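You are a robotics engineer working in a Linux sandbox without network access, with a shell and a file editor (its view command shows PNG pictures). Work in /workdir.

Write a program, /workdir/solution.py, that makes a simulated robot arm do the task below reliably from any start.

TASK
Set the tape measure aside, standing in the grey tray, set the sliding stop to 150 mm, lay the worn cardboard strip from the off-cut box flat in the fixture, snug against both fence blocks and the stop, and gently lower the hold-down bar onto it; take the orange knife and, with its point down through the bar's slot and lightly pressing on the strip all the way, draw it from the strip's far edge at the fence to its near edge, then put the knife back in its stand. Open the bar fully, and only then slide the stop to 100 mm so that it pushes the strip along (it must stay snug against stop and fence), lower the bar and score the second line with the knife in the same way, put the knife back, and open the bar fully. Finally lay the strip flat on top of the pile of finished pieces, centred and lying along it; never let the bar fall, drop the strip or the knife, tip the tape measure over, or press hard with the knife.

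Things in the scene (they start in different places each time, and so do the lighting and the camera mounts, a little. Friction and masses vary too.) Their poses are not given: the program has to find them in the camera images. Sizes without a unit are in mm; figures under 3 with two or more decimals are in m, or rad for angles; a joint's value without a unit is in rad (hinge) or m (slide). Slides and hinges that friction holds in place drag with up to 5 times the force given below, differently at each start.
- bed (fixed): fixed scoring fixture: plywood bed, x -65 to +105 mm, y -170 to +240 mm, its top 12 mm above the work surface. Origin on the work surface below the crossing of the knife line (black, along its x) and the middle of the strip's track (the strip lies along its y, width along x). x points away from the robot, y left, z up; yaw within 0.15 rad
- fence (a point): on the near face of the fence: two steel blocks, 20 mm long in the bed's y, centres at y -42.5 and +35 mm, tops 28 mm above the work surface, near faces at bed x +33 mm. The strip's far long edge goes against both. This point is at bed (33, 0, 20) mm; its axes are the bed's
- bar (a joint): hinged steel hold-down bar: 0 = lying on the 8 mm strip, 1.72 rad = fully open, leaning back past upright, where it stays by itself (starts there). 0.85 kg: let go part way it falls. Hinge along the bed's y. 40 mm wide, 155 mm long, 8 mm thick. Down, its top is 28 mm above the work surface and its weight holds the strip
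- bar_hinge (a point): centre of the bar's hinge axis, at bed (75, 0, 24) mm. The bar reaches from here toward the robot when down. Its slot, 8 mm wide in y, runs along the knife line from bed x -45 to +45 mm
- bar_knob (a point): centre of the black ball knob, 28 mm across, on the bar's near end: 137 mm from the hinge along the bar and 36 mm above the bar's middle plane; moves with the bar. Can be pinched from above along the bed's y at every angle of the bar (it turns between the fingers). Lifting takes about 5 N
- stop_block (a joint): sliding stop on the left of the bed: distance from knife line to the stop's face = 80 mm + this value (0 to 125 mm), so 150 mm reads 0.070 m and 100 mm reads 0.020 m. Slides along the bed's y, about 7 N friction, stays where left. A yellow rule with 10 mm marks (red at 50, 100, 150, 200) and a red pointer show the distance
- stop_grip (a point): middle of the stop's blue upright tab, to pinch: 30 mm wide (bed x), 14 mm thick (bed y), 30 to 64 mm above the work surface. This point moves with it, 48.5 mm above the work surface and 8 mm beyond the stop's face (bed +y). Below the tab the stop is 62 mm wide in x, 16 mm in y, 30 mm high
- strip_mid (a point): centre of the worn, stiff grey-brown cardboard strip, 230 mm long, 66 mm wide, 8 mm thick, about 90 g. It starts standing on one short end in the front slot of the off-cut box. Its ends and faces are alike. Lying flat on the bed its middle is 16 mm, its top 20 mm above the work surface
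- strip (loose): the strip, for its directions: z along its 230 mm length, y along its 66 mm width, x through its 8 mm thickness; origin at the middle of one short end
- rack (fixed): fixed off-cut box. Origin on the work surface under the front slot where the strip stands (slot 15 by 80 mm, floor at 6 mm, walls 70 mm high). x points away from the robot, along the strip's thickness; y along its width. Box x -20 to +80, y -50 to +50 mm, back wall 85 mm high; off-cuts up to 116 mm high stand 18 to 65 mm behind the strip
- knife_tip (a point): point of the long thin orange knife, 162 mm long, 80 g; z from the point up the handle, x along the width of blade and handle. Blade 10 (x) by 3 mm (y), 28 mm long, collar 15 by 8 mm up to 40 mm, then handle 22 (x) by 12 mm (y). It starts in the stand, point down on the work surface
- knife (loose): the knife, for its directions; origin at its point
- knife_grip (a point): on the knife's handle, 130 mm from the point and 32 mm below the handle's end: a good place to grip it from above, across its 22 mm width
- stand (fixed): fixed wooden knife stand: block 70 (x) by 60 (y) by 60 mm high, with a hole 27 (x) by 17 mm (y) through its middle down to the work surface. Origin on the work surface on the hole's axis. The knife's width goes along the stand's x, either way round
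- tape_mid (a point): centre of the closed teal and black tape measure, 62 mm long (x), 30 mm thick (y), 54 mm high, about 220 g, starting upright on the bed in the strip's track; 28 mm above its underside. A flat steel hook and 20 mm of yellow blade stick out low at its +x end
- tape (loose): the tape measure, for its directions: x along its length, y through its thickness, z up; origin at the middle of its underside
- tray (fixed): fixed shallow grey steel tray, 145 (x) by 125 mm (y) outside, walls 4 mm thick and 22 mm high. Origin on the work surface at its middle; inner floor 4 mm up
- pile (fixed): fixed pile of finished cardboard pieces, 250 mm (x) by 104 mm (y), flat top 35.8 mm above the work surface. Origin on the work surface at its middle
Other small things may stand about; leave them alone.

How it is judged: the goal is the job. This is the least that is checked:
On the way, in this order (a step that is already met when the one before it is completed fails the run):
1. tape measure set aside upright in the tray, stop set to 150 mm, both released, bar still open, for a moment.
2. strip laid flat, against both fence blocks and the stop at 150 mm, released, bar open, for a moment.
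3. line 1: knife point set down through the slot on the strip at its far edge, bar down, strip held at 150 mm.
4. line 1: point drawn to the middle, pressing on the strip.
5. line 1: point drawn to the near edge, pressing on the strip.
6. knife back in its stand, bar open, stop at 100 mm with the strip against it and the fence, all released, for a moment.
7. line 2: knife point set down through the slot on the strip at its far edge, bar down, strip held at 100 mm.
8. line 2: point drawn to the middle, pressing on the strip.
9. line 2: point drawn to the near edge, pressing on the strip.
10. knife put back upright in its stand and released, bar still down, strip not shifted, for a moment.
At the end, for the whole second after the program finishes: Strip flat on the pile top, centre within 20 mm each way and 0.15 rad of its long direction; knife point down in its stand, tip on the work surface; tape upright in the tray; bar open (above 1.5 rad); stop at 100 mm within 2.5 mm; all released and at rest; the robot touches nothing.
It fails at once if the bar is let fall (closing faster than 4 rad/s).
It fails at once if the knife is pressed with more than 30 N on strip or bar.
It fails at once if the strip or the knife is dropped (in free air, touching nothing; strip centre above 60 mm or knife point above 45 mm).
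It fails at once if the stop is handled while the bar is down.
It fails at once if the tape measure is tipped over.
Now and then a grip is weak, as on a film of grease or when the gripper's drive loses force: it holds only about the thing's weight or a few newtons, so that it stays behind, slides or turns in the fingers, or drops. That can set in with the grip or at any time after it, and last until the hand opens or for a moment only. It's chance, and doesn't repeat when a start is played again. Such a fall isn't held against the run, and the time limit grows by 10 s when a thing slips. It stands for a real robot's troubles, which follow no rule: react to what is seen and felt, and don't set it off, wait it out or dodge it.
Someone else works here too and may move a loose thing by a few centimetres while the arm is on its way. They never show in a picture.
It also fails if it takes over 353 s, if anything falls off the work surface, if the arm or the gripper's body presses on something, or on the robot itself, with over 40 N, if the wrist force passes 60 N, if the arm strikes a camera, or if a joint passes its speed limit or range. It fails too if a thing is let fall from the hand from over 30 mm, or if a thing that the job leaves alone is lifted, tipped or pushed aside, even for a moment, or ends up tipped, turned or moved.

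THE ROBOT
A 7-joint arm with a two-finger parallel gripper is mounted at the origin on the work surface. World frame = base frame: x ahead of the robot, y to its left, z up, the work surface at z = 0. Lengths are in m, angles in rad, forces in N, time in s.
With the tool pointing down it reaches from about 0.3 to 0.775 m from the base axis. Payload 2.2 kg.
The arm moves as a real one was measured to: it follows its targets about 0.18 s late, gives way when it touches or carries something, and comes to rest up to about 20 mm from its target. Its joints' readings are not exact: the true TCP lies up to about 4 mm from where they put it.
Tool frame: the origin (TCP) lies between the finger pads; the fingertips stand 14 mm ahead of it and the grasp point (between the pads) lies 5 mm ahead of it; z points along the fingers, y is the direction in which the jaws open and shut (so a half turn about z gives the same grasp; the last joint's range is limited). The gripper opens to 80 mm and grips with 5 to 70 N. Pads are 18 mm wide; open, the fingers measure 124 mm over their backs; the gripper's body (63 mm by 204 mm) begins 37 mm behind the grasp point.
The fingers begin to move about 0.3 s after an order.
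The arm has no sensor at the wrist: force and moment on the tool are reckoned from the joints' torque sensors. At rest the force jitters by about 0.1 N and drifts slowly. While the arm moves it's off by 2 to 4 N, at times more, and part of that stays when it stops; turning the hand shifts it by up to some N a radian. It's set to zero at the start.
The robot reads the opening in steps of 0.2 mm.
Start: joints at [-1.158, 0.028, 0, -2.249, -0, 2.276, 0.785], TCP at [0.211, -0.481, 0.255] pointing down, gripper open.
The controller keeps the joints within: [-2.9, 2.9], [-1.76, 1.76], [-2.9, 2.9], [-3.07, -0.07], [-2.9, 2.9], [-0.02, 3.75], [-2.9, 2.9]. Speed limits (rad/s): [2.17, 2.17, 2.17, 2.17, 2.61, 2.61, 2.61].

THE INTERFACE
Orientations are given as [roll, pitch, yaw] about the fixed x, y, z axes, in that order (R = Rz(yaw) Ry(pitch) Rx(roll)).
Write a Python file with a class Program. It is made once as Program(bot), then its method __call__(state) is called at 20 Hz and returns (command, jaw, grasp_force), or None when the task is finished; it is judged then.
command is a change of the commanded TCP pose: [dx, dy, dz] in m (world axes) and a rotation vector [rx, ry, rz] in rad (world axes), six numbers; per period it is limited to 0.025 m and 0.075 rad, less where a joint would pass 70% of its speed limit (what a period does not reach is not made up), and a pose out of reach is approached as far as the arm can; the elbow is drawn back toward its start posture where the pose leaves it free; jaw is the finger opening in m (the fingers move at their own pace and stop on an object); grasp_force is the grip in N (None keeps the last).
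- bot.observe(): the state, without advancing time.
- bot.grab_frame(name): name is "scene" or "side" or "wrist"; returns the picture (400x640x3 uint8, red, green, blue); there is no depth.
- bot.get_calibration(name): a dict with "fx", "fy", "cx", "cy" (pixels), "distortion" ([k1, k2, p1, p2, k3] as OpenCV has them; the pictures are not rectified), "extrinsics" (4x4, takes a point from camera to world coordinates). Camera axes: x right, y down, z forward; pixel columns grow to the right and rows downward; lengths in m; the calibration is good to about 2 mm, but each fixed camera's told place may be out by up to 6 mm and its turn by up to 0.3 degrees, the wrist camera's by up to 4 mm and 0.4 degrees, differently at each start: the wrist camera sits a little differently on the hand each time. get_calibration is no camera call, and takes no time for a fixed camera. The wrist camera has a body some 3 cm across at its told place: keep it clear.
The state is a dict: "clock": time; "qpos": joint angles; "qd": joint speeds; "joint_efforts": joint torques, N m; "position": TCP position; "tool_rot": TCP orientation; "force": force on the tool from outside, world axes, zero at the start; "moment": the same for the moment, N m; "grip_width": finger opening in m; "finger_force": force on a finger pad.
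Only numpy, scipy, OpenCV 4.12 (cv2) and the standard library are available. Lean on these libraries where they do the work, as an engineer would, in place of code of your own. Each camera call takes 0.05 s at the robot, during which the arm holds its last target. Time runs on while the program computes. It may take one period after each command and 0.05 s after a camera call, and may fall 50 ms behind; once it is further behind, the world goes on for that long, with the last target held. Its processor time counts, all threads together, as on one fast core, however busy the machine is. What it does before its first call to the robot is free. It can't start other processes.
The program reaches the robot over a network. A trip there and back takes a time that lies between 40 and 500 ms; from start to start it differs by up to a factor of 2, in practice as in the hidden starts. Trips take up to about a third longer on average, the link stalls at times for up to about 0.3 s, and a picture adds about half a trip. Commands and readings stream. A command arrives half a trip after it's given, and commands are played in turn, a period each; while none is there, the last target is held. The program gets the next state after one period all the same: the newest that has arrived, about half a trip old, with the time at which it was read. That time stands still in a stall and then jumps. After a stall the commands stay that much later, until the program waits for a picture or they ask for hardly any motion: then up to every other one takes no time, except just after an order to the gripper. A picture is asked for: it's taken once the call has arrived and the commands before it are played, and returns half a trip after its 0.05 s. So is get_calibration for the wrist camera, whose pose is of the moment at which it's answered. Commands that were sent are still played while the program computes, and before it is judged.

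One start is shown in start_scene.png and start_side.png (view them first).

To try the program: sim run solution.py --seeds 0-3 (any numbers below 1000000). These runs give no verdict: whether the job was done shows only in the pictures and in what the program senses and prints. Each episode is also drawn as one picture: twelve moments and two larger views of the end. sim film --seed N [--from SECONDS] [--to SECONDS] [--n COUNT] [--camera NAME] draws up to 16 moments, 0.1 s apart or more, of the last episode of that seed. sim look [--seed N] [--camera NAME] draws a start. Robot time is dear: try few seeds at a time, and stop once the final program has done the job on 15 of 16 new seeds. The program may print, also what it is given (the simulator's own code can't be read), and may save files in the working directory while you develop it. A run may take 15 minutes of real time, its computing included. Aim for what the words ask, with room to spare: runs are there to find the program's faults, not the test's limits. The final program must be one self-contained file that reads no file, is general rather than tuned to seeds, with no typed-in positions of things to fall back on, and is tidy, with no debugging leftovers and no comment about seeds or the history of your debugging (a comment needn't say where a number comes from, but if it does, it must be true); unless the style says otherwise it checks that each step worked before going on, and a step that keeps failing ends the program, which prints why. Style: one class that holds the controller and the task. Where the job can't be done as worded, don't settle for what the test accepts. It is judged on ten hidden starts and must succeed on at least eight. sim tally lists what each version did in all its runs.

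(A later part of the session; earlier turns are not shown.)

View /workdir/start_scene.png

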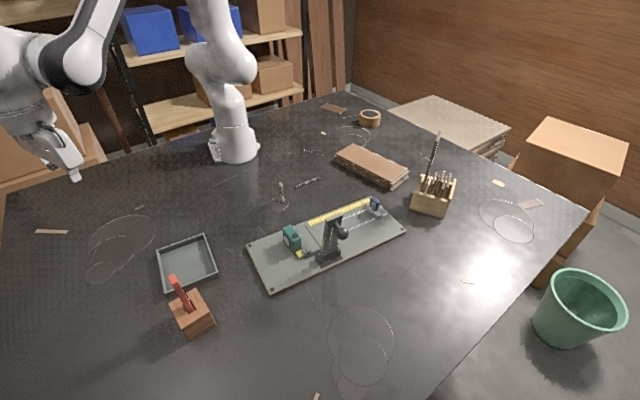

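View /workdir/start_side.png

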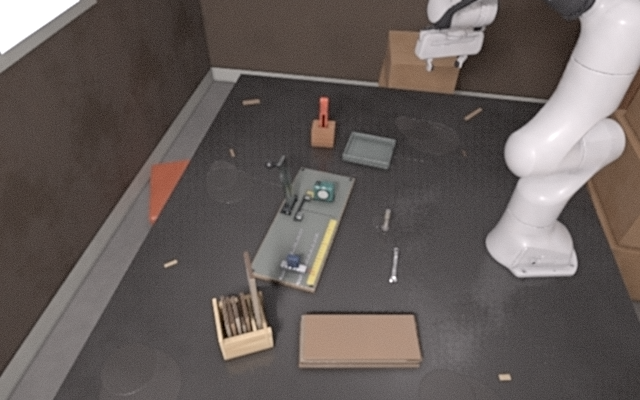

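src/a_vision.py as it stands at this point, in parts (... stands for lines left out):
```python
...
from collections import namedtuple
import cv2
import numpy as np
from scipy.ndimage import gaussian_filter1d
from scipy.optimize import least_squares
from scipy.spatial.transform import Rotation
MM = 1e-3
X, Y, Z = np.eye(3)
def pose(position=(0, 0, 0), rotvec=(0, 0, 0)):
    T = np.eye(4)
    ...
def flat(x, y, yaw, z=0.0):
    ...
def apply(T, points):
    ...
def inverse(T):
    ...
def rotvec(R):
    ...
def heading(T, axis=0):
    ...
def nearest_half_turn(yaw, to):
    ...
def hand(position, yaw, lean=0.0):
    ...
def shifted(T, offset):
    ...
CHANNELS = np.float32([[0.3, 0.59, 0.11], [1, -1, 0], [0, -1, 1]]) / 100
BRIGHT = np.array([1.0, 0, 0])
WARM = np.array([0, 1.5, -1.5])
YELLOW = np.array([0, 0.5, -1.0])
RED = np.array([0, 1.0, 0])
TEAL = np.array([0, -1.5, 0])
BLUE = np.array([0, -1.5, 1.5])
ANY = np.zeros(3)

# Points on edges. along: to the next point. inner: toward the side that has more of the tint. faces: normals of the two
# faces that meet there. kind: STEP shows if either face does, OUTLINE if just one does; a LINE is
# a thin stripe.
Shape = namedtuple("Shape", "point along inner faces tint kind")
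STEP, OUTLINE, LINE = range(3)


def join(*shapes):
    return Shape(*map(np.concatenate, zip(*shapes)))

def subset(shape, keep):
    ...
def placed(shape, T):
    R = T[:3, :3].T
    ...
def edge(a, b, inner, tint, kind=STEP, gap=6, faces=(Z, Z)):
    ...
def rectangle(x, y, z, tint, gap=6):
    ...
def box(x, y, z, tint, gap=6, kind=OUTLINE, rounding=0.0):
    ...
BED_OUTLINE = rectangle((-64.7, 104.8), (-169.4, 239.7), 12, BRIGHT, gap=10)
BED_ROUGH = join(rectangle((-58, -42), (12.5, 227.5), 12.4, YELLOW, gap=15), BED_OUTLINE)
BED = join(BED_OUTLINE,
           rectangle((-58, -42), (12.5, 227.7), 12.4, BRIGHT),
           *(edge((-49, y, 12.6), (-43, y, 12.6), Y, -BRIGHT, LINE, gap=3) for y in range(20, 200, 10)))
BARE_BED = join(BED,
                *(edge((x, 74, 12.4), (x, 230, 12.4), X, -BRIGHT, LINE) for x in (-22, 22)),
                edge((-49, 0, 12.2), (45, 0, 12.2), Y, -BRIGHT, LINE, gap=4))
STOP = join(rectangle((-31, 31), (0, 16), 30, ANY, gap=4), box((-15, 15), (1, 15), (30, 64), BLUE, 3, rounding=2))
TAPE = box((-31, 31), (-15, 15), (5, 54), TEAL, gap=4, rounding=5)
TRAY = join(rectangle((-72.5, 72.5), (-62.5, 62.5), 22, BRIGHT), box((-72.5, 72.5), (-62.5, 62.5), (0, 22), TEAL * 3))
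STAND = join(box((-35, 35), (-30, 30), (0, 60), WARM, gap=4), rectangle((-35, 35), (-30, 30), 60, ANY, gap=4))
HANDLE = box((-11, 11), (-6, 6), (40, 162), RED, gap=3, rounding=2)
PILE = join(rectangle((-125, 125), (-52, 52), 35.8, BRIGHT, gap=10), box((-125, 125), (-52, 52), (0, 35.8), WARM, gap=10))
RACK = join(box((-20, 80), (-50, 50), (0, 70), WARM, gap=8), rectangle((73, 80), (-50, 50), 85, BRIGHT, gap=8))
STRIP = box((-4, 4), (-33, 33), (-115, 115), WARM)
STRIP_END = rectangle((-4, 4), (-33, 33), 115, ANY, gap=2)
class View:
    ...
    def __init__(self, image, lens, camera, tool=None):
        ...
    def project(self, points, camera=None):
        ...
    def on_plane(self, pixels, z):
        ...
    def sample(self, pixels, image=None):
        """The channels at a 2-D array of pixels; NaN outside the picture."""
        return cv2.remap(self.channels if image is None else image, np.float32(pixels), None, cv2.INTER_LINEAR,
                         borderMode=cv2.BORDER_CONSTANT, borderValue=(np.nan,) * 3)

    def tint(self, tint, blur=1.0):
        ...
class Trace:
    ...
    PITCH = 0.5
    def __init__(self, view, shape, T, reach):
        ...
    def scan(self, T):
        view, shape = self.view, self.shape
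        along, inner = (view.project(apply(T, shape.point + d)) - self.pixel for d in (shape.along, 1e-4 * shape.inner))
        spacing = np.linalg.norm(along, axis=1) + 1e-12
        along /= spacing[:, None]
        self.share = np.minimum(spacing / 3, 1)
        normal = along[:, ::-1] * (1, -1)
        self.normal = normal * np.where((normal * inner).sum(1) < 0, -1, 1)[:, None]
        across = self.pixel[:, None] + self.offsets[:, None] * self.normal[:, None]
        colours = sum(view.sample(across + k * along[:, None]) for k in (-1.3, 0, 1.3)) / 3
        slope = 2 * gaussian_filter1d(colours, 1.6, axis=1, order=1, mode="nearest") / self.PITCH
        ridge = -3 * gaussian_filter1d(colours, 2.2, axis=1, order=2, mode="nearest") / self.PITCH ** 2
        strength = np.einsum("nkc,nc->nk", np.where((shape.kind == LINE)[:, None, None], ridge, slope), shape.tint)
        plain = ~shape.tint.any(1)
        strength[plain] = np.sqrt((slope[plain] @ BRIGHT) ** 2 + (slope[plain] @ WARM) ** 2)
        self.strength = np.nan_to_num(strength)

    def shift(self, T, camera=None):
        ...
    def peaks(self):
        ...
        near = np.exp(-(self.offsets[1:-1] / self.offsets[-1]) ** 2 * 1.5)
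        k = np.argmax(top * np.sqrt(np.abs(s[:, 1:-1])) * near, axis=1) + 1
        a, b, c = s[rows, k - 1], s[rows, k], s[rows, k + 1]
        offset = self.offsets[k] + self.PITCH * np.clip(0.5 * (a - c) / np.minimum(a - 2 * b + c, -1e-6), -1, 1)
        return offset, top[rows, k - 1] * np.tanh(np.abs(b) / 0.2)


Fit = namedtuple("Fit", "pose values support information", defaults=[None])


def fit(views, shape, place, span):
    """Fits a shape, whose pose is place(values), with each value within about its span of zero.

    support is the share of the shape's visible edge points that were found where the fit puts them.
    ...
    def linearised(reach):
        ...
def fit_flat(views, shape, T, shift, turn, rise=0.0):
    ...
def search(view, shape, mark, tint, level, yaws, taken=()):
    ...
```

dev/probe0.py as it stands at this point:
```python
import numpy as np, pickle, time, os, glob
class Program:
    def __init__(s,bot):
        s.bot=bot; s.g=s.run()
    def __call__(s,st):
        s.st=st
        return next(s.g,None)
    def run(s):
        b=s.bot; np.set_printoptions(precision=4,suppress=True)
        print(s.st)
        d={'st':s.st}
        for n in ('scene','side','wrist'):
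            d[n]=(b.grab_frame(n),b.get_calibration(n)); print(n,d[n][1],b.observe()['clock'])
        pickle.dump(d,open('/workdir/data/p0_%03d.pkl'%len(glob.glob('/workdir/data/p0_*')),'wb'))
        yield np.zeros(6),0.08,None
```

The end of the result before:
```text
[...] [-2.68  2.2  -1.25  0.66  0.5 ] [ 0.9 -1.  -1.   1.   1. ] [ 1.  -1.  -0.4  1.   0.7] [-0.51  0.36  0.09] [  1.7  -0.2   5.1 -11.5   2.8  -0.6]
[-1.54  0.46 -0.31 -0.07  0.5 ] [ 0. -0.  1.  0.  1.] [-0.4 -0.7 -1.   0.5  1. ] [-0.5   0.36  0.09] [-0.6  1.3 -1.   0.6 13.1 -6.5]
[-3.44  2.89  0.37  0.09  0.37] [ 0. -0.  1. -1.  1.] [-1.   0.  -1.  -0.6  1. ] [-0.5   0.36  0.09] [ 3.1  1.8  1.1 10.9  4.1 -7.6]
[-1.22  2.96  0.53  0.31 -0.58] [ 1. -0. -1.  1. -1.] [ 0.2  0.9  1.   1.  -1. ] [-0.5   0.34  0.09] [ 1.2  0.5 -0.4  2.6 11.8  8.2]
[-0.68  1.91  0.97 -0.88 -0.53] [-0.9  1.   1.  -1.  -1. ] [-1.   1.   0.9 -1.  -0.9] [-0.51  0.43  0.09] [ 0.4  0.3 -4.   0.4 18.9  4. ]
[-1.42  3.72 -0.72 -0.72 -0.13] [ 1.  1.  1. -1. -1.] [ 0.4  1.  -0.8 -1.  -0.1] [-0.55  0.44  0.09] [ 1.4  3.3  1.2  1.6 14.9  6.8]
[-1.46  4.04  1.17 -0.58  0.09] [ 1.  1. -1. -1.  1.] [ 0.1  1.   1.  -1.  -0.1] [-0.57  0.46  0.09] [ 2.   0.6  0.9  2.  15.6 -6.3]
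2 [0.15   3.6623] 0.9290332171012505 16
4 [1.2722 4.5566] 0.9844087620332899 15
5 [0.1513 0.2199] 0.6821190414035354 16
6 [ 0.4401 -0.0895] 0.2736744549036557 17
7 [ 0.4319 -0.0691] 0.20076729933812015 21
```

```bash
cd /workdir; cp src/a_vision.py dev/old_vision.py; cat > src/a_vision.py <<'E'
"""Scores two lines on a cardboard strip in a fixture, with a 7-joint arm and a parallel gripper.

Things are found by fitting the edges of their known shapes to pictures: roughly in the side
camera, then closely in the wrist camera. The fixture's markings serve to calibrate the wrist
camera's mount and the joints' readings. Lengths are in m, except in the shapes, which are in mm.
"""
from collections import namedtuple

import cv2
import numpy as np
from scipy.ndimage import gaussian_filter1d
from scipy.optimize import least_squares
from scipy.spatial.transform import Rotation

MM = 1e-3
X, Y, Z = np.eye(3)
QUARTER = np.pi / 2


# ---------------------------------------------------------------- poses

def pose(position=(0, 0, 0), rotvec=(0, 0, 0)):
    T = np.eye(4)
    T[:3, :3] = cv2.Rodrigues(np.array(rotvec, float))[0]
    T[:3, 3] = position
    return T


def flat(x, y, yaw, z=0.0):
    return pose((x, y, z), yaw * Z)


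def hand(position, yaw=0.0, lean=0.0):
    """Tool pose pointing down, its camera side toward yaw, the fingers swung that way by lean."""
    return pose(position, yaw * Z) @ pose(rotvec=-lean * Y) @ pose(rotvec=np.pi * X)


def apply(T, points):
    return np.asarray(points) @ T[:3, :3].T + T[:3, 3]


def inverse(T):
    return np.linalg.inv(T)


def heading(T, axis=0):
    return np.arctan2(T[1, axis], T[0, axis])


def nearest_half_turn(yaw, to):
    return to + (yaw - to + QUARTER) % np.pi - QUARTER


def twist(A, B):
    """Shift and rotation vector, in world axes, that take pose A to pose B."""
    return np.r_[B[:3, 3] - A[:3, 3], Rotation.from_matrix(B[:3, :3] @ A[:3, :3].T).as_rotvec()]


def moved(T, change):
    """The pose after a twist."""
    result = pose(rotvec=change[3:]) @ T
    result[:3, 3] = T[:3, 3] + change[:3]
    return result


def at_height(T, z):
    return pose((z - T[2, 3]) * Z) @ T


def ease(u):
    u = np.clip(u, 0, 1)
    return u ** 3 * (10 - 15 * u + 6 * u * u)


# ---------------------------------------------------------------- arm

# Modified Denavit-Hartenberg rows: a, d, and the twist in quarter turns.
LINKS = ((0, 0.333, 0), (0, 0, -1), (0, 0.316, 1), (0.0825, 0, 1), (-0.0825, 0.384, -1), (0, 0, 1), (0.088, 0.107, 1))
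FLANGE_TO_TOOL = pose((0, 0, 0.0986), -np.pi / 4 * Z)
JOINT_STEP = 0.63 * 0.05 * np.array([2.17, 2.17, 2.17, 2.17, 2.61, 2.61, 2.61])  # most per period
# The arm follows its target as if on springs, with dry friction in each joint and a little sag.
JOINT_SPRING = np.diag([40.0, 30, 50, 25, 35, 25, 10])
FLANGE_SPRING = np.diag([750.0, 750, 750, 15, 15, 15])
FRICTION = np.array([0.9, 1.2, 0.8, 1.4, 0.9, 0.45, 0.45])  # N m
REVERSAL = np.array([4, 4, 4, 6, 15, 10, 20]) * 1e-4  # travel over which the friction builds up
SAG = 3.3  # N
ELBOW_RETURN = 0.033  # per period


def kinematics(joints):
    """Tool pose, its Jacobian, and the stiffness of the joints."""
    flange, frames = np.eye(4), []
    for (a, d, st), angle in zip(LINKS, joints):
        c, s, ct = np.cos(angle), np.sin(angle), 1 - abs(st)
        flange = flange @ [[c, -s, 0, a], [s * ct, c * ct, -st, -st * d], [s * st, c * st, ct, ct * d], [0, 0, 0, 1]]
        frames.append(flange)
    axes, origins = np.array(frames)[:, :3, 2:].transpose(2, 0, 1)
    tool = flange @ FLANGE_TO_TOOL
    J, J_flange = (np.vstack([np.cross(axes, T[:3, 3] - origins).T, axes.T]) for T in (tool, flange))
    return tool, J, JOINT_SPRING + J_flange.T @ FLANGE_SPRING @ J_flange


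# ---------------------------------------------------------------- shapes

# A tint weighs a picture's three channels: brightness, red less green, and blue less green.
CHANNELS = np.float32([[0.3, 0.59, 0.11], [1, -1, 0], [0, -1, 1]]) / 100
BRIGHT = np.array([1.0, 0, 0])
WARM = np.array([0, 1.5, -1.5])
YELLOW = np.array([0, 0.5, -1.0])
RED = np.array([0, 1.0, 0])
TEAL = np.array([0, -1.5, 0])
BLUE = np.array([0, -1.5, 1.5])
ANY = np.zeros(3)

# Points on edges. along: to the next point. inner: toward the side that has more of the tint.
# faces: normals of the two faces that meet there. kind: a STEP shows if either face does, an
# OUTLINE if just one does; a LINE is a thin stripe.
Shape = namedtuple("Shape", "point along inner faces tint kind")
STEP, OUTLINE, LINE = range(3)


def join(*shapes):
    return Shape(*map(np.concatenate, zip(*shapes)))


def subset(shape, keep):
    return Shape(*(field[keep] for field in shape))


def placed(shape, T):
    R = T[:3, :3].T
    return Shape(apply(T, shape.point), shape.along @ R, shape.inner @ R, shape.faces @ R, shape.tint, shape.kind)


def edge(a, b, inner, tint, kind=STEP, gap=6, faces=(Z, Z)):
    a, b = np.array(a) * MM, np.array(b) * MM
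    n = max(2, round(np.linalg.norm(b - a) / MM / gap))
    points = a + np.outer(np.arange(n) + 0.5, b - a) / n
    return Shape(points, *(np.repeat([v], n, axis=0) for v in ((b - a) / n, inner, faces, tint, kind)))


def rectangle(x, y, z, tint, gap=6):
    return join(*(edge((x[i], y[0], z), (x[i], y[1], z), s * X, tint, gap=gap) for i, s in ((0, 1), (1, -1))),
                *(edge((x[0], y[i], z), (x[1], y[i], z), s * Y, tint, gap=gap) for i, s in ((0, 1), (1, -1))))


def box(x, y, z, tint, gap=6, kind=OUTLINE, rounding=0.0):
    limits, axes, edges = np.array([x, y, z], float), np.eye(3), []
    for k in range(3):
        i, j = (k + 1) % 3, (k + 2) % 3
        for si, sj in ((0, 0), (0, 1), (1, 0), (1, 1)):
            faces = np.array([axes[i] * (2 * si - 1), axes[j] * (2 * sj - 1)])
            base = axes[i] * limits[i, si] + axes[j] * limits[j, sj] - 0.25 * rounding * faces.sum(0)
            a, b = (base + axes[k] * end for end in limits[k] + (rounding, -rounding))
            edges.append(edge(a, b, -faces.sum(0), tint, kind, gap, faces))
    return join(*edges)


BED_OUTLINE = rectangle((-64.7, 104.8), (-169.4, 239.7), 12, BRIGHT, gap=10)
BED_ROUGH = join(BED_OUTLINE, rectangle((-58, -42), (12.5, 227.5), 12.4, YELLOW, gap=15))
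BED = join(BED_OUTLINE,
           rectangle((-58, -42), (12.5, 227.7), 12.4, BRIGHT),
           *(edge((-49, y, 12.6), (-43, y, 12.6), Y, -BRIGHT, LINE, gap=3) for y in range(20, 200, 10)))
BARE_BED = join(BED,
                *(edge((x, 74, 12.4), (x, 230, 12.4), X, -BRIGHT, LINE) for x in (-22, 22)),
                edge((-49, 0, 12.2), (45, 0, 12.2), Y, -BRIGHT, LINE, gap=4))
STOP = join(*(rectangle(x, (0.3, 15.7), 28.8, BRIGHT, gap=3) for x in ((-30.5, -16), (16, 30.5))),
            box((-14.7, 14.7), (1.6, 14.4), (55, 62.5), BLUE, gap=3, rounding=2),
            edge((-41, 1, 16.2), (-33, 1, 16.2), Y, RED, LINE, gap=1))
TAPE = join(box((-26.5, 26.5), (-14, 14), (8, 54), TEAL, gap=4, rounding=5),
            rectangle((29, 48.6), (-9.8, 9.8), 9, YELLOW, gap=3))
TRAY = join(rectangle((-72.5, 72.5), (-62.5, 62.5), 22, BRIGHT), box((-72.5, 72.5), (-62.5, 62.5), (0, 22), 3 * TEAL))
STAND = join(box((-35, 35), (-30, 30), (0, 60), WARM, gap=4), rectangle((-35, 35), (-30, 30), 60, ANY, gap=4))
HANDLE = box((-11, 11), (-6, 6), (40, 162), RED, gap=4, rounding=2)
HANDLE_END = rectangle((-10.7, 10.7), (-5.7, 5.7), 161.3, RED + 0.5 * BRIGHT, gap=1.5)
PILE = join(rectangle((-125, 125), (-52, 52), 35.8, BRIGHT, gap=10),
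            box((-125, 125), (-52, 52), (0, 35.8), WARM, gap=10))
RACK = join(box((-20, 80), (-50, 50), (0, 70), (WARM + BRIGHT) / 2, gap=8), rectangle((73, 80), (-50, 50), 85, BRIGHT))
# The strip about its middle: x along its length, z through its thickness.
STRIP = box((-115, 115), (-33, 33), (-4, 4), WARM)
UPRIGHT = pose(rotvec=-QUARTER * Y)
STRIP_END = placed(rectangle((-4, 4), (-33, 33), 115, ANY, gap=2), inverse(UPRIGHT))


# ---------------------------------------------------------------- vision

View = namedtuple("View", "channels lens camera joints")
# The strength of a shape's visible edges, across their expected place in a view.
Trace = namedtuple("Trace", "view point pixel normal share offsets strength")
# support: the share of the visible edges that was found where the fit puts them.
Fit = namedtuple("Fit", "pose values support information", defaults=(None, None, 0.0, None))
PITCH = 0.5  # pixels between the samples of a trace


def project(view, points):
    p, lens = apply(inverse(view.camera), points), view.lens
    xy = np.clip(p[..., :2] / np.maximum(p[..., 2:], 1e-3), -1.6, 1.6)
    r2 = (xy * xy).sum(-1, keepdims=True)
    k1, k2, _, _, k3 = lens["distortion"]
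    return xy * (1 + r2 * (k1 + r2 * (k2 + r2 * k3))) * (lens["fx"], lens["fy"]) + (lens["cx"], lens["cy"])


def sample(channels, pixels):
    """The channels at a 2-D array of pixels; NaN outside the picture."""
    return cv2.remap(channels, np.float32(pixels), None, cv2.INTER_LINEAR, borderValue=(np.nan,) * 3)


def showing(shape, toward_camera):
    faces = (np.einsum("nij,...nj->...ni", shape.faces, toward_camera) > 0).sum(-1)
    return np.where(shape.kind == OUTLINE, faces == 1, faces > 0)


def trace(view, shape, T, reach):
    """Scans reach pixels to each side of the edges of a shape at T. None if it's out of sight."""
    pixel = project(view, apply(T, shape.point))
    keep = ((pixel > 3) & (pixel < np.array(view.channels.shape[1::-1]) - 4)).all(1)
    keep &= showing(shape, apply(inverse(T), view.camera[:3, 3]) - shape.point)
    if keep.sum() < 8:
        return None
    shape, pixel = subset(shape, keep), pixel[keep]
    along, inner = (project(view, apply(T, shape.point + d)) - pixel for d in (shape.along, 1e-4 * shape.inner))
    spacing = np.linalg.norm(along, axis=1) + 1e-12
    along /= spacing[:, None]
    normal = along[:, ::-1] * (1, -1)
    normal *= np.where((normal * inner).sum(1) < 0, -1, 1)[:, None]
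    offsets = np.arange(-reach - 2, reach + 2.1, PITCH)
    across = pixel[:, None] + offsets[:, None] * normal[:, None]
    colours = sum(sample(view.channels, across + k * along[:, None]) for k in (-1.3, 0, 1.3)) / 3
    slope = 2 * gaussian_filter1d(colours, 1.6, axis=1, order=1, mode="nearest") / PITCH
    ridge = -3 * gaussian_filter1d(colours, 2.2, axis=1, order=2, mode="nearest") / PITCH ** 2
    strength = np.einsum("nkc,nc->nk", np.where((shape.kind == LINE)[:, None, None], ridge, slope), shape.tint)
    plain = ~shape.tint.any(1)
    strength[plain] = np.hypot(slope[plain] @ BRIGHT, slope[plain] @ WARM)
    return Trace(view, shape.point, pixel, normal, np.minimum(spacing / 3, 1), offsets, np.nan_to_num(strength))


def peaks(found):
    """Offset of the best nearby edge for each point of a trace, and its weight from 0 to 1."""
    s, rows = found.strength, np.arange(len(found.strength))
    top = (s[:, 1:-1] >= s[:, :-2]) & (s[:, 1:-1] > s[:, 2:]) & (s[:, 1:-1] > 0.05)
    near = np.exp(-1.5 * (found.offsets[1:-1] / found.offsets[-1]) ** 2)
    k = np.argmax(top * np.sqrt(np.abs(s[:, 1:-1])) * near, axis=1) + 1
    a, b, c = s[rows, k - 1], s[rows, k], s[rows, k + 1]
    offset = found.offsets[k] + PITCH * np.clip(0.5 * (a - c) / np.minimum(a - 2 * b + c, -1e-6), -1, 1)
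    return offset, top[rows, k - 1] * np.tanh(np.abs(b) / 0.2)


def fit(view, shape, place, span, sweep=True):
    """Fits a shape whose pose is place(values), each value within about its span of zero."""
    span = np.array(span, float)
    values, pitch = np.zeros(len(span)), 1.0

    def linearised(reach):
        found = trace(view, shape, place(values), reach)
        if found is None:
            return None, None
        shifts = [project(view, apply(place(values + 0.01 * step), found.point)) - found.pixel for step in np.diag(span)]
        return found, (np.array(shifts) * found.normal).sum(2).T / 0.01

    found, slopes = linearised(0)
    if found and sweep:
        # Every combination on a grid is scored, so that the nearest edge isn't taken for the right one.
        reach = min(np.ceil(np.abs(slopes).sum(1).max()), 80)
        found, slopes = linearised(reach)
        extent, pitch = np.percentile(np.abs(slopes), 90, axis=0), 1.5
        while np.prod(2 * (extent // pitch) + 1) > 5000:
            pitch *= 1.15
        axes = [np.arange(-(e // pitch), e // pitch + 1) * pitch / max(e, pitch) for e in extent]
        grid = np.stack(np.meshgrid(*axes), -1).reshape(-1, len(span))
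        strength = np.tanh(np.maximum(found.strength, 0) / 0.35).astype(np.float32)
        strength = cv2.blur(cv2.dilate(strength, np.ones((1, 2 * int(pitch) + 1))), (3, 1))
        index = np.clip((grid @ slopes.T + reach + 2) / PITCH + 0.5, 0, strength.shape[1] - 1).astype(int)
        score = strength[np.arange(len(slopes)), index] @ found.share / found.share.sum()
        values = grid[np.argmax(score - 0.01 * (grid ** 2).sum(1))] * span

    for reach in (np.ceil(pitch) + 2, 2, 1):
        found, slopes = linearised(reach)
        if not found:
            return Fit(place(values), values)
        offset, weight = peaks(found)
        step = np.zeros(len(span))
        for scale in (reach, 0.7 * reach, 0.7, 0.7):
            weighted = slopes.T * (found.share * weight / (1 + ((slopes @ step - offset) / scale) ** 2))
            step = np.linalg.solve(weighted @ slopes + np.eye(len(span)), weighted @ offset - values / span)
        values = values + step * span
    support = np.average((weight > 0.25) & (np.abs(slopes @ step - offset) < 1.5), weights=found.share)
    return Fit(place(values), values, support, weighted @ slopes / np.outer(span, span))


def fit_flat(view, shape, T, shift, turn):
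    return fit(view, shape, lambda v: T @ flat(*v), (shift, shift, turn))


def best(fits):
    return max(fits, key=lambda f: f.support, default=Fit())


def spots_within(centre, outer, inner=0.0, gap=0.012):
    """Points on a grid on the work surface, between two distances from a centre."""
    spots = np.mgrid[-outer:outer:gap, -outer:outer:gap].reshape(2, -1).T
    distance = np.hypot(*spots.T)
    return spots[(distance >= inner) & (distance < outer)] + centre[:2]


def outside(spots, T, x, y):
    local = apply(inverse(T), np.c_[spots, np.zeros(len(spots))])[:, :2]
    return spots[((local < (x[0], y[0])) | (local > (x[1], y[1]))).any(1)]


def search(view, shape, spots, yaws, mark, tint, level, floor=0.0):
    """Finds a shape that stands at height floor with its point mark over one of the spots.

    Only those spots count where the picture has more of the tint than it mostly has, by level.
    """
    blurred = cv2.GaussianBlur(view.channels, (0, 0), 1.2)
    spots = np.c_[spots, np.full(len(spots), floor + mark[2])]
    shade = sample(blurred, project(view, spots)[None])[0] @ tint
    spots = spots[shade - np.median(blurred[::8, ::8] @ tint) > level]
    if not len(spots):
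        return Fit()
    few = subset(shape, np.linspace(0, len(shape.kind) - 1, 70).astype(int))
    poses, scores = [], []
    for yaw in yaws:
        turned = placed(few, flat(0, 0, yaw))
        origins = spots - apply(flat(0, 0, yaw), mark)
        points = origins[:, None] + turned.point
        visible = showing(turned, view.camera[:3, 3] - points)
        within, beyond = (sample(blurred, project(view, points + d * turned.inner)) for d in (0.007, -0.007))
        contrast = np.nan_to_num(((within - beyond) * few.tint).sum(2))
        scores.append((np.tanh(contrast / 0.3) * visible).sum(1) / np.maximum(visible.sum(1), 1))
        poses.append(np.c_[origins[:, :2], np.full(len(origins), yaw)])
    likely = np.vstack(poses)[np.argsort(-np.concatenate(scores))[:4]]
    return best(fit_flat(view, shape, flat(*p, floor), 0.012, yaws[1] - yaws[0]) for p in likely)
E
cat > src/b_task.py <<'E'


# ---------------------------------------------------------------- the job

BED_TOP, STRIP_TOP, BAR_TOP, TRAY_FLOOR, STAND_TOP, PILE_TOP = 0.012, 0.020, 0.028, 0.004, 0.060, 0.0358
FINGERTIP, GRASP_POINT, WIDE = 0.014, 0.005, 0.08
BAR_OPEN = 1.72
CLEAR = 0.22  # tool height at which the empty hand passes over all but the standing strip
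# Expected size of the errors: bed pose (x, y, yaw), readings of joints 2 to 7, camera mount.
ERROR_SIZES = np.r_[0.02, 0.02, 0.03, 0.004, 0.004, 0.004, 0.025, 0.005, 0.04, [0.0025] * 3, [0.005] * 3]


def knob(angle):
    """The bar's knob in the bed's frame."""
    return apply(pose((0.075, 0, 0.024), angle * Y), (-0.137, 0, 0.036))


def require(condition, complaint):
    if not condition:
        raise RuntimeError(complaint)


class Program:
    """The job is a generator that yields one command a period. A step that goes wrong raises
    RuntimeError and is tried again, from a fresh look at the scene."""

    def __init__(self, bot):
        self.bot = bot
        self.state = bot.observe()
        self.joints = self.state["qpos"].copy()  # where the joints should be
        self.goal = self.sent = kinematics(self.joints)[0]
        self.friction_side = np.zeros(7)
        self.trim, self.effort = np.zeros(6), np.zeros(6)
        self.jaw, self.grip, self.held_width = WIDE, 40.0, None
        self.lens = bot.get_calibration("wrist")
        self.told_mount = self.mount = inverse(self.goal) @ self.lens["extrinsics"]
        self.errors, self.joint_error, self.sightings = np.zeros(len(ERROR_SIZES)), np.zeros(7), []
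        self.rough_bed = self.bed = self.tray = self.stand = self.pile = self.rack = None
        self.stop, self.stop_drag = None, 0.0
        self.job = self.run()

    def __call__(self, state):
        self.state = state
        return next(self.job, None)

    def run(self):
        steps = [(self.survey,), (self.calibrate,), (self.set_tape_aside,), (self.set_stop, 0.150),
                 (self.lay_strip,), (self.snug_strip,),
                 (self.swing_bar, 0.0), (self.score_line,), (self.swing_bar, BAR_OPEN),
                 (self.set_stop, 0.100), (self.snug_strip,),
                 (self.swing_bar, 0.0), (self.score_line,), (self.swing_bar, BAR_OPEN),
                 (self.pile_strip,)]
        for step, *arguments in steps:
            for _ in range(1):
                try:
                    yield from step(*arguments)
                    break
                except RuntimeError as trouble:
                    print(f"{self.state['clock']:.0f} s, {step.__name__}: {trouble}")
            else:
                print(f"Giving up: {step.__name__} keeps failing.")
                return
        yield from self.wait(0.5)

    # ------------------------------------------------------------ control

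    def tool(self):
        return kinematics(self.state["qpos"] + self.joint_error)[0]

    def tick(self):
        """The command that takes the tool to self.goal, where it exerts the wrench self.effort.

        It leads the goal by as much as the arm's springs need to overcome friction and sag.
        """
        aim = moved(self.goal, self.trim)
        now, J, stiffness = kinematics(self.joints)
        solve = np.linalg.pinv(J)
        step = solve @ twist(now, aim) - ELBOW_RETURN * self.joints[2] * (np.eye(7) - solve @ J)[2]
        self.joints = self.joints + step
        self.friction_side = np.clip(self.friction_side + step / REVERSAL, -1, 1)
        torque = FRICTION * self.friction_side + SAG * J[2] + J.T @ self.effort
        lead = J @ (np.linalg.solve(stiffness, torque) - self.joint_error)
        command = twist(self.sent, moved(aim, lead))
        command /= max(1, np.linalg.norm(command[:3]) / 0.024, np.linalg.norm(command[3:]) / 0.07,
                       np.abs(solve @ command / JOINT_STEP).max())
        self.sent = moved(self.sent, command)
        require(self.held_width is None or self.state["grip_width"] > self.held_width - 0.004,
                "it slipped from the fingers")
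        return command, self.jaw, self.grip

    def wait(self, seconds):
        for _ in range(round(20 * seconds)):
            yield self.tick()

    def rest(self, seconds=0.35):
        """Lets the arm stop, and gets a state that is later than every command sent."""
        yield from self.wait(seconds)
        self.bot.get_calibration("wrist")
        self.state = self.bot.observe()

    def follow(self, path, seconds, limit=None):
        """Moves the goal along path(0..1); with a limit, only until the force has changed by that much."""
        before = self.state["force"]
        for u in np.linspace(0, 1, max(2, round(20 * seconds)) + 1)[1:]:
            self.goal = path(u)
            yield self.tick()
            require(limit is None or np.linalg.norm(self.state["force"] - before) < limit, "something is in the way")

    def move(self, *targets, speed=0.3, limit=None):
        """Moves straight to each target in turn, rounding the corners."""
        start, legs, end, overlap = self.goal, [], 0.0, 0.0
        for a, b in zip((start,) + targets, targets):
            change = twist(a, b)
            distance, angle = np.linalg.norm(change[:3]), np.linalg.norm(change[3:])
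            seconds = max(1.5 * distance / speed, 2.7 * distance ** 0.5, 1.45 * angle, angle ** 0.5, 0.1)
            begin = end - min(overlap, 0.35 * seconds)
            legs.append((change, begin, seconds))
            end, overlap = begin + seconds, 0.35 * seconds

        def path(u):
            T = start
            for change, begin, seconds in legs:
                T = moved(T, change * ease((u * end - begin) / seconds))
            return T

        yield from self.follow(path, end, limit)

    def travel(self, target, height=CLEAR):
        """Goes up to the height, across, and down to the target."""
        corners = [at_height(T, height) for T in (self.goal, target) if T[2, 3] < height - 0.002]
        self.trim = np.zeros(6)
        yield from self.move(*corners, target)

    def settle(self, tolerance=0.001, point=(0, 0, 0)):
        """Trims the command until the given point of the tool rests where the goal has it."""
        for _ in range(4):
            yield from self.rest()
            tool = self.tool()
            error = twist(tool, self.goal)
            if np.linalg.norm(apply(tool, point) - apply(self.goal, point)) < tolerance > 0.06 * np.abs(error[3:]).max():
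                return
            J = kinematics(self.joints)[1]
            short = np.linalg.pinv(J) @ error
            # A joint that has gone past its place only needs the friction lead reversed.
            past = (short * self.friction_side < -0.5 * REVERSAL) & [0, 1, 0, 1, 1, 1, 1]
            self.friction_side = np.where(past, np.sign(short), self.friction_side)
            self.trim = self.trim + 0.85 * J @ np.where(past, 0, short)
            yield from self.wait(0.1)
        yield from self.rest()

    def touch(self, direction, distance, speed=0.015, force=3.5):
        """Creeps along until something is felt, and stays there. Tells whether it was."""
        start, felt = self.goal, []
        for travelled in np.arange(0, distance + 0.012, speed / 20):
            self.goal = pose(direction * travelled) @ start
            yield self.tick()
            felt.append(-self.state["force"] @ direction)
            if len(felt) > 12 and min(felt[-2:]) > np.median(felt[8:][-30:]) + force:
                yield from self.rest(0.15)
                self.goal = pose(direction * (twist(start, self.tool())[:3] @ direction)) @ start
                return True
            if twist(start, self.tool())[:3] @ direction > distance:
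                break
        return False

    def shove(self, direction, distance, speed, point=(0, 0, 0), drag=0.0, tolerance=0.0004):
        """Takes a point of the tool a distance along a direction against friction, without passing it.

        drag is a force that is known not to move it yet. Returns the force that it took.
        """
        start, steady, origin = self.goal, self.effort, apply(self.tool(), point)
        _, J, stiffness = kinematics(self.joints)
        wrench = np.r_[direction, np.cross(start[:3, :3] @ point, direction)]
        give = wrench @ J @ np.linalg.solve(stiffness, J.T @ wrench)
        advance, clock = drag * give, None

        def progress():
            return (apply(self.tool(), point) - origin) @ direction

        def press_on(amount):
            nonlocal advance
            advance += amount
            done = np.clip(progress(), 0, advance)
            require((advance - done) / give < 52, "it doesn't move")
            self.goal = pose(direction * done) @ start
            self.effort = steady + wrench * (advance - done) / give
            return self.tick()

        while distance - progress() > 0.65 * speed:
            fresh, clock = self.state["clock"] != clock, self.state["clock"]
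            yield press_on(speed / 20 * fresh)
        for _ in range(25):
            yield press_on(0)
            yield from self.rest(0.3)
            left = distance - progress()
            if left < tolerance:
                break
            periods = int(left / speed * 20) + 1
            for _ in range(periods):
                yield press_on((0.8 * left + tolerance / 2) / periods)
        drag, self.effort = (advance - progress()) / give, steady
        self.goal = pose(direction * progress()) @ start
        yield from self.wait(0.3)
        return drag

    def set_jaw(self, opening):
        """Orders the fingers and waits until they have stopped."""
        self.jaw, self.held_width, widths = opening, None, []
        yield from self.rest(0.4)
        while len(widths) < 40 and (len(widths) < 4 or np.ptp(widths[-4:]) > 0.0003):
            clock = self.state["clock"]
            yield self.tick()
            if self.state["clock"] > clock:
                widths.append(self.state["grip_width"])

    def grasp(self, width, force):
        self.grip = force
        yield from self.set_jaw(0.0)
        require(abs(self.state["grip_width"] - width) < 0.005, "the fingers didn't close on it")
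        self.held_width = self.state["grip_width"]

    def release(self, opening):
        self.effort = np.zeros(6)
        yield from self.set_jaw(opening)

    # ------------------------------------------------------------ looking

    def look(self, name="wrist"):
        """A picture; the arm must be at rest."""
        channels = cv2.transform(self.bot.grab_frame(name).astype(np.float32), CHANNELS)
        self.state = self.bot.observe()
        if name == "wrist":
            return View(channels, self.lens, self.tool() @ self.mount, self.state["qpos"])
        lens = self.bot.get_calibration(name)
        return View(channels, lens, lens["extrinsics"], None)

    def look_from(self, target, height=CLEAR):
        yield from self.travel(target, height)
        yield from self.rest()
        return self.look()

    def calibrated(self, view):
        return view._replace(camera=kinematics(view.joints + self.joint_error)[0] @ self.mount)

    def survey(self):
        """Finds the fixed things roughly, in the side camera."""
        yield self.tick()
        view = self.look("side")
        spots, half_turn = spots_within((0, 0), 0.8, 0.28), np.arange(-QUARTER, QUARTER, 0.13)
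        spots = spots[spots[:, 0] > 0.1]

        def find(name, shape, footprint, *hints):
            nonlocal spots
            found = search(view, shape, spots, *hints)
            require(found.support > 0.25, f"can't see the {name}")
            spots = outside(spots, found.pose, *footprint)
            return found.pose

        self.bed = self.rough_bed = find("bed", BED_ROUGH, ((-0.11, 0.15), (-0.21, 0.28)),
                                         np.arange(-0.2, 0.21, 0.04), (-0.05, 0.12, BED_TOP), YELLOW, 0.3)
        self.tray = find("tray", TRAY, ((-0.07, 0.07), (-0.06, 0.06)),
                         half_turn, (0, 0, TRAY_FLOOR), TEAL + 0.3 * BRIGHT, 0.08)
        self.stand = find("knife stand", join(STAND, HANDLE), ((-0.2, 0.2), (-0.2, 0.2)),
                          half_turn[::2], (0, 0, 0.04), RED, 0.3)
        self.pile = find("pile", PILE, ((-0.13, 0.13), (-0.06, 0.06)), half_turn, (0, 0, PILE_TOP), WARM, 0.35)
        self.rack = find("off-cut box", RACK, ((0, 0), (0, 0)), half_turn, (0.03, 0, 0.05), WARM, 0.3)

    def sight_bed(self, view, shape):
        """Adds a view of the bed to the calibration. Returns the view, placed by the bed itself."""
        shift, turn = (0.003, 0.006) if len(self.sightings) > 3 else (0.025 / (1 + len(self.sightings)), 0.08)
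        rough = fit_flat(view, shape, self.bed, shift, turn).pose
        for _ in range(2):
            found = fit(view, shape, lambda v: rough @ pose(v[:3], v[3:]), [0.004] * 3 + [0.02] * 3, sweep=False)
            rough = found.pose
        require(found.support > 0.45, "can't make out the bed")
        covariance = np.linalg.inv(found.information / 0.4 ** 2 + np.eye(6)) + np.diag([1e-4] * 3 + [5e-4] * 3) ** 2
        self.sightings.append((view.joints, inverse(view.camera) @ found.pose,
                               np.linalg.cholesky(np.linalg.inv(covariance)).T))

        def unpack(errors):
            return self.rough_bed @ flat(*errors[:3]), np.r_[0, errors[3:9]], self.told_mount @ pose(errors[9:12], errors[12:])

        def misfit(scaled):
            bed, joint_error, mount = unpack(scaled * ERROR_SIZES)
            return np.concatenate([scaled] + [
                weight @ twist(np.eye(4), inverse(kinematics(joints + joint_error)[0] @ mount @ seen) @ bed)
                for joints, seen, weight in self.sightings])

        self.errors = least_squares(misfit, self.errors / ERROR_SIZES, method="lm", ftol=0.01).x * ERROR_SIZES
        as_read = kinematics(self.joints - self.joint_error)[0]
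        self.joints = self.joints - self.joint_error
        self.bed, self.joint_error, self.mount = unpack(self.errors)
        self.joints = self.joints + self.joint_error
        self.goal = moved(self.goal, twist(as_read, kinematics(self.joints)[0]))
        return view._replace(camera=self.bed @ inverse(found.pose) @ view.camera)

    def calibrate(self):
        """Looks at the tray, then at the bed with the hand turned and leant in several ways."""
        x, y = self.tray[:2, 3]
        at_tray = yield from self.look_from(hand((x, y + 0.02, 0.26), -QUARTER))
        for position, yaw, lean in (((0, 0.07, 0.24), -QUARTER, 0), ((-0.03, 0.12, 0.13), -0.7, 0.3),
                                    ((0, 0.09, 0.13), QUARTER, 0), ((0, -0.02, 0.24), 0, -0.15)):
            view = yield from self.look_from(self.bed @ hand(position, yaw, lean), height=0)
            self.sight_bed(view, BARE_BED)
        view = self.calibrated(at_tray)
        found = best(fit_flat(view, TRAY, self.tray @ flat(0, 0, yaw), 0.025, 0.2) for yaw in (0, QUARTER))
        require(found.support > 0.5, "can't make out the tray")
        self.tray = found.pose

    # ------------------------------------------------------------ tape measure

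    def find_tape(self, view, near, radius, floor):
        return search(view, TAPE, spots_within(near, radius, gap=0.008), np.arange(-np.pi, np.pi, 0.2),
                      (-0.012, 0, 0.054), TEAL, 0.3, floor)

    def tape_grasp(self, tape):
        """Across the thickness, or across the length if the gripper's body would then meet the bar."""
        corners = np.array([(x, y, 0) for x in np.linspace(-0.032, 0.032, 5) for y in np.linspace(-0.102, 0.102, 21)])
        for turn, shift, width in ((0, 0, 0.030), (0, -0.010, 0.030), (QUARTER, 0, 0.060)):
            yaw = nearest_half_turn(heading(tape) + turn, 0.8 * turn)
            grasp = hand(apply(tape, (shift, 0, 0.032 + GRASP_POINT)), yaw)
            x, y, _ = apply(inverse(self.bed) @ grasp, corners).T
            if not ((x > 0.072) & (np.abs(y) < 0.028)).any():
                break
        return grasp, width

    def set_tape_aside(self):
        self.jaw = WIDE
        found = self.find_tape(self.look(), apply(self.bed, (0, -0.04, 0)), 0.17, BED_TOP)
        for _ in range(4):
            require(found.support > 0.4, "can't see the tape measure")
            grasp, width = self.tape_grasp(found.pose)
            view = yield from self.look_from(at_height(grasp, 0.10), height=0)
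            found = self.find_tape(view, grasp[:3, 3], 0.08, BED_TOP)
            require(found.support > 0.4, "can't see the tape measure")
            grasp, width = self.tape_grasp(found.pose)
            yield from self.move(at_height(grasp, 0.10), grasp, speed=0.12, limit=12)
            yield from self.settle(0.002)
            again = fit_flat(self.look(), TAPE, found.pose, 0.006, 0.1)
            if again.support > 0.35 and np.abs(again.values[:2]).max() < 0.003:
                break
        yield from self.grasp(width, 40)
        tape_in_hand = inverse(self.tool()) @ found.pose
        self.effort = np.r_[2.2 * Z, 0, 0, 0]
        to_stand = self.stand[:2, 3] - self.tray[:2, 3]
        yaw = nearest_half_turn(np.arctan2(to_stand[1], to_stand[0]), 0)
        target = hand((*self.tray[:2, 3], grasp[2, 3] - BED_TOP + TRAY_FLOOR), yaw)
        yield from self.travel(pose(0.008 * Z) @ target, height=0.085)
        require((yield from self.touch(-Z, 0.015)), "the tray's floor wasn't felt")
        tape = self.tool() @ tape_in_hand
        yield from self.release(WIDE)
        view = yield from self.look_from(at_height(self.goal, 0.14), height=0)
        found = fit_flat(view, TAPE, flat(*tape[:2, 3], heading(tape), TRAY_FLOOR), 0.012, 0.15)
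        require(found.support > 0.4, "the tape measure isn't standing in the tray")

    # ------------------------------------------------------------ stop

    def read_stop(self, near):
        view = yield from self.look_from(self.bed @ hand((-0.02, near - 0.02, 0.11)), self.over_bed())
        view = self.sight_bed(view, BED)
        span = 0.065 if self.stop is None else 0.02
        found = fit(view, STOP, lambda v: self.bed @ pose((near + v[0]) * Y), [span])
        require(found.support > 0.35, "can't make out the stop")
        self.stop = near + found.values[0]

    def over_bed(self):
        """Height for going to a place over the strip's track."""
        x, y, _ = apply(inverse(self.bed), self.goal[:3, 3])
        return 0.11 if abs(x) < 0.03 and y > 0.06 else CLEAR

    def set_stop(self, distance):
        self.jaw = 0.04
        yield from self.read_stop(self.stop or 0.145)
        for _ in range(3):
            if abs(self.stop - distance) < 0.001:
                return
            grasp = self.bed @ hand((0, self.stop + 0.008, 0.0485 + GRASP_POINT))
            yield from self.move(at_height(grasp, 0.095), grasp, speed=0.12, limit=12)
            yield from self.settle(0.001)
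            yield from self.grasp(0.014, 70)
            way = (apply(inverse(self.bed), self.tool()[:3, 3])[1] - 0.008) - distance
            drag = yield from self.shove(-np.sign(way) * self.bed[:3, 1], abs(way), 0.025, drag=0.7 * self.stop_drag)
            self.stop_drag = drag
            yield from self.release(0.04)
            yield from self.read_stop(distance)
        require(abs(self.stop - distance) < 0.001, "the stop won't come to its mark")

    # ------------------------------------------------------------ strip

    def lay_strip(self):
        """Takes the standing strip by its top end, sets its foot on the bed and lets it pivot flat."""
        self.jaw = WIDE
        view = yield from self.look_from(self.rack @ hand((0.01, 0, 0.30)), height=0.30)
        rack = search(view, RACK, spots_within(apply(self.rack, (0.03, 0, 0)), 0.07, gap=0.008),
                      heading(self.rack) + np.arange(-0.5, 0.51, 0.1), (0.03, 0, 0.07), BRIGHT, -9)
        require(rack.support > 0.5, "can't make out the off-cut box")
        self.rack = rack.pose
        found = fit(view, join(STRIP, STRIP_END),
                    lambda v: self.rack @ pose((0, v[0], 0.006), (0, v[1], v[2])) @ pose(0.115 * Z) @ UPRIGHT,
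                    (0.012, 0.1, 0.1))
        require(found.support > 0.35, "can't make out the strip in the box")
        arm = 0.214  # from the pivot between the pads to the strip's foot
        grasp = found.pose @ inverse(UPRIGHT) @ hand((0, 0, arm - 0.115 + GRASP_POINT))
        yield from self.move(grasp @ pose(-0.05 * Z), grasp, speed=0.12, limit=10)
        yield from self.settle(0.0015)
        self.look()
        yield from self.grasp(0.066, 40)
        self.effort = np.r_[0.9 * Z, 0, 0, 0]

        def laying(u, lift=0.0):
            tilt, lean = 0.5 + u * (QUARTER - 0.52), 0.5 * (1 - ease(1.4 * u - 0.4))
            pivot = (-0.008, 0.118 - 0.008 * u - arm * np.sin(tilt), BED_TOP + lift + arm * np.cos(tilt) + 0.004 + 0.002 * u)
            return self.bed @ hand(pivot, QUARTER, lean) @ pose(-GRASP_POINT * Z)

        yield from self.move(self.goal @ pose(-0.05 * Z), self.goal @ pose(-0.125 * Z), laying(0, 0.11), laying(0, 0.01), speed=0.25)
        yield from self.follow(lambda u: laying(ease(u), 0.01 * (1 - ease(5 * u))), 4.0, limit=20)
        yield from self.move(self.bed @ hand((-0.005, self.stop - 0.008 - arm, BED_TOP + FINGERTIP + 0.003), QUARTER))
        yield from self.settle(0.0015)
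        self.look()
        yield from self.release(WIDE)

    def find_strip_on_bed(self):
        """The strip's pose in the bed's frame."""
        here = apply(inverse(self.bed), self.goal[:3, 3])
        target = self.bed @ hand((-0.045, self.stop - 0.115, 0.17), QUARTER)
        yield from self.move(at_height(self.goal, max(0.10, here[2])), target)
        yield from self.rest()
        view = self.sight_bed(self.look(), BED)
        found = fit_flat(view, STRIP, self.bed @ flat(-0.004, self.stop - 0.12, QUARTER, 0.016), 0.015, 0.06)
        require(found.support > 0.5, "the strip isn't lying in the fixture")
        return inverse(self.bed) @ found.pose

    def push_strip(self, start, end):
        """Pushes with the closed fingertips between two points on the bed."""
        low = BED_TOP + FINGERTIP + 0.0025
        start, end = (self.bed @ hand((*p, low), QUARTER) for p in (start, end))
        yield from self.travel(pose(0.012 * Z) @ start, height=0.06)
        yield from self.move(start, limit=12)
        yield from self.settle(0.001)
        yield from self.move(end, speed=0.02, limit=15)
        yield from self.rest(0.3)
        self.look()
        yield from self.move(moved(end, 0.5 * twist(end, start)))

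    def snug_strip(self):
        for _ in range(4):
            self.jaw = 0.0
            strip = yield from self.find_strip_on_bed()
            far_edge, near_edge = (apply(strip, [(-0.115, y, 0), (0.115, y, 0)]) for y in (-0.033, 0.033))
            fence_gap = 0.033 - np.interp((-0.0425, 0.035), far_edge[:, 1], far_edge[:, 0])
            stop_gap = self.stop - max(far_edge[1, 1], near_edge[1, 1])
            print("gaps", fence_gap * 1e3, stop_gap * 1e3)
            if max(*fence_gap, stop_gap) < 0.0008:
                return
            if stop_gap > 0.0008:
                x, y, _ = apply(strip, (-0.115, 0, 0))
                yield from self.push_strip((x, y - 0.009 - 0.007), (x, self.stop - 0.230 - 0.009 + 0.002))
            x = min(near_edge[:, 0])
            yield from self.push_strip((x - 0.010 - 0.007, -0.005), (-0.033 - 0.010 + 0.004, -0.003))
        raise RuntimeError("the strip won't lie snug")

    def pile_strip(self):
        self.jaw = WIDE
        view = yield from self.look_from(self.pile @ hand((0.04, 0, 0.28), nearest_half_turn(heading(self.pile), 0) - heading(self.pile)))
        found = fit_flat(view, PILE, self.pile, 0.025, 0.1)
        require(found.support > 0.4, "can't make out the pile")
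        self.pile = flat(*found.pose[:2, 3], nearest_half_turn(heading(found.pose), 0))
        strip = self.bed @ (yield from self.find_strip_on_bed())
        grasp = at_height(strip @ hand((-0.056, 0, 0)), BED_TOP + FINGERTIP + 0.0012)
        yield from self.move(at_height(grasp, 0.09), pose(0.015 * Z) @ grasp, limit=15)
        yield from self.move(grasp, speed=0.03, limit=12)
        yield from self.settle(0.0008)
        self.look()
        yield from self.grasp(0.066, 70)
        in_hand = inverse(self.tool()) @ strip
        self.effort = np.r_[0.9 * Z, 0, 0, 0]
        target = self.pile @ pose((PILE_TOP + 0.004) * Z) @ inverse(in_hand)
        away = pose(self.bed[:3, :3] @ (-0.003, -0.003, 0.03)) @ self.goal
        yield from self.move(away, at_height(away, 0.17), at_height(target, 0.17), pose(0.012 * Z) @ target, speed=0.25)
        self.look()
        require((yield from self.touch(-Z, 0.02)), "the pile wasn't felt")
        yield from self.release(WIDE)
        view = yield from self.look_from(self.pile @ hand((0, 0, 0.22)))
        found = fit_flat(view, placed(rectangle((-115, 115), (-33, 33), 4, ANY), np.eye(4)), self.pile @ pose((PILE_TOP + 0.004) * Z), 0.02, 0.1)
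        print("pile", found.values, found.support)

    # ------------------------------------------------------------ bar

    def swing_bar(self, end):
        start = BAR_OPEN - end
        self.jaw = 0.055

        def at(angle):
            return self.bed @ hand(knob(angle) + GRASP_POINT * Z)

        yield from self.travel(pose(0.045 * Z) @ at(start))
        yield from self.move(at(start), speed=0.1, limit=12)
        yield from self.settle(0.0015)
        self.look()
        yield from self.grasp(0.028, 40)
        beyond = 0.015 * np.sign(end - start)
        yield from self.follow(lambda u: at(start + (end + beyond - start) * ease(u)), 3.5, limit=25)
        yield from self.rest(0.3)
        print("knob error", (self.tool() - at(end))[:3, 3] * 1e3)
        require(np.linalg.norm((self.tool() - at(end))[:3, 3]) < 0.007, "the bar hasn't gone all the way")
        self.goal = at(end)
        yield from self.release(0.055)
        yield from self.move(pose(0.05 * Z) @ self.goal)

    # ------------------------------------------------------------ knife

    def score_line(self):
        self.jaw = 0.05
        yaw = nearest_half_turn(heading(self.stand) + QUARTER, QUARTER) if len(self.sightings) > 99 else QUARTER
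        view = yield from self.look_from(hand((*(self.stand[:2, 3] + (0, -0.01)), 0.225), yaw))
        found = best(fit_flat(view, STAND, self.stand @ flat(0, 0, turn), 0.025, 0.2) for turn in np.arange(-1.2, 1.7, 0.4))
        require(found.support > 0.5, "can't make out the knife stand")
        self.stand = flat(*found.pose[:2, 3], nearest_half_turn(heading(found.pose), 0))
        found = fit(view, HANDLE_END, lambda v: self.stand @ pose(rotvec=v), (0.13, 0.13, 0.2))
        require(found.support > 0.4, "can't see the knife in its stand")
        print("knife", found.values, found.support)
        knife = found.pose
        grasp = hand(apply(knife, (0, 0, 0.130 + GRASP_POINT)), heading(knife) + QUARTER)
        yield from self.move(at_height(grasp, 0.195), grasp, speed=0.1, limit=10)
        yield from self.settle(0.001)
        self.look()
        yield from self.grasp(0.022, 60)
        in_hand = inverse(self.tool()) @ knife
        self.effort = np.r_[0.8 * Z, 0, 0, 0]

        def with_point_at(frame, position):
            return frame @ pose(position) @ inverse(in_hand)

        yield from self.move(at_height(self.goal, 0.24), speed=0.15, limit=15)
        yield from self.rest()
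        self.look()
        yield from self.travel(with_point_at(self.bed, (0.031, 0, BAR_TOP + 0.005)), height=0.24)
        yield from self.settle(0.0007, in_hand[:3, 3])
        self.look()
        require((yield from self.touch(-Z, 0.02)), "the strip wasn't felt under the knife")
        point = apply(inverse(self.bed) @ self.tool(), in_hand[:3, 3])
        print("point", point * 1e3)
        self.look()
        require(abs(point[2] - STRIP_TOP) < 0.004, "the knife missed the slot")
        self.effort = np.r_[-5 * Z, 0, 0, 0]
        yield from self.wait(0.4)
        drag = yield from self.shove(-self.bed[:3, 0], point[0] + 0.0315, 0.018, in_hand[:3, 3], tolerance=0.001)
        print("drag", drag, apply(inverse(self.bed) @ self.tool(), in_hand[:3, 3]) * 1e3)
        self.look()
        self.effort = np.r_[0.8 * Z, 0, 0, 0]
        yield from self.move(pose(0.025 * Z) @ self.goal)
        yield from self.travel(with_point_at(self.stand, (0, 0, STAND_TOP + 0.008)), height=0.24)
        yield from self.settle(0.001, in_hand[:3, 3])
        self.look()
        yield from self.move(with_point_at(self.stand, (0, 0, 0.008)), speed=0.06, limit=10)
        require((yield from self.touch(-Z, 0.015)), "the knife didn't reach the bottom of its stand")
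        print("stand", apply(inverse(self.stand) @ self.tool(), in_hand[:3, 3]) * 1e3)
        yield from self.release(0.05)
        view = yield from self.look_from(at_height(self.goal, 0.225))
E
cat > dev/hook.py <<'E'


# ---- development hooks
import pickle, os, time, sys
_fit=fit; _Base=Program; _rec=None
def _put(*x): pickle.dump(x,_rec); 
def fit(view,shape,place,span,sweep=True):
    f=_fit(view,shape,place,span,sweep)
    _put('fit',_ids.get(id(view.channels)),view.camera,tuple(shape),f.pose,f.values,f.support,sys._getframe(1).f_code.co_name+'<'+sys._getframe(2).f_code.co_name)
    return f
_ids={}; _keep=[]
class Program(_Base):
    def __init__(s,bot):
        global _rec
        n='/workdir/data/r%d.pkl'%(1+max([int(f[1:-4]) for f in os.listdir('/workdir/data') if f[0]=='r']+[0]))
        _rec=open(n,'wb',buffering=0); print('LOG',n); np.set_printoptions(precision=3,suppress=True,linewidth=200)
        s.where=None; s.marks=[]
        super().__init__(bot)
    def stack(s):
        g=s.job; out=[]
        while g is not None and hasattr(g,'gi_code'): out.append(g.gi_code.co_name); g=g.gi_yieldfrom
        return out[1:]
    def look(s,name='wrist'):
        v=super().look(name); k=_ids[id(v.channels)]=len(_keep); _keep.append(v.channels)
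        _put('view',k,cv2.transform(v.channels,np.linalg.inv(CHANNELS)).round().astype(np.uint8),v.lens,v.camera,v.joints,s.state['clock'],s.tool(),s.bed,sys._getframe(1).f_code.co_name+'<'+sys._getframe(2).f_code.co_name)
        return v
    def __call__(s,st):
        c=super().__call__(st); w=s.stack()
        _put('tick',st,s.goal,s.sent,s.effort,s.trim,s.joint_error,s.bed,w,s.jaw)
        if w[:1]!=s.where: s.where=w[:1]; s.marks.append('%s@%.0f'%(w[0] if w else 'end',st['clock']))
        if c is None: print(*s.marks); print('errors',s.errors*1e3); _put('end',s.errors,s.sightings,s.rough_bed,s.told_mount)
        return c
E
cat > dev/build.sh <<'E'
cd /workdir; cat src/a_vision.py src/b_task.py > solution.py; cat solution.py dev/hook.py > dev/logged.py
E
sh dev/build.sh; sim run dev/logged.py --seeds 0
```

```text
seed 0: ran (31.9 s, 1.07 s of it while the program computed)
  peaks (forces smoothed over 0.04 s; joint_speed as a share of its limit): {'wrist_N': 5.79, 'joint_speed': 0.64}
  printed:
    LOG /workdir/data/r1.pkl
    31 s, set_stop: can't make out the stop
    Giving up: set_stop keeps failing.
    survey@0 calibrate@0 set_tape_aside@14 set_stop@26 end@30
    errors [  5.457 -11.363   2.359  -5.09   -2.238  -3.487  26.893   1.073 -49.113  -1.664  -3.483   2.541   1.395   7.234   1.812]
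seed 0 drawn, picture: /workdir/pics/film_19_0.png
1 run
```

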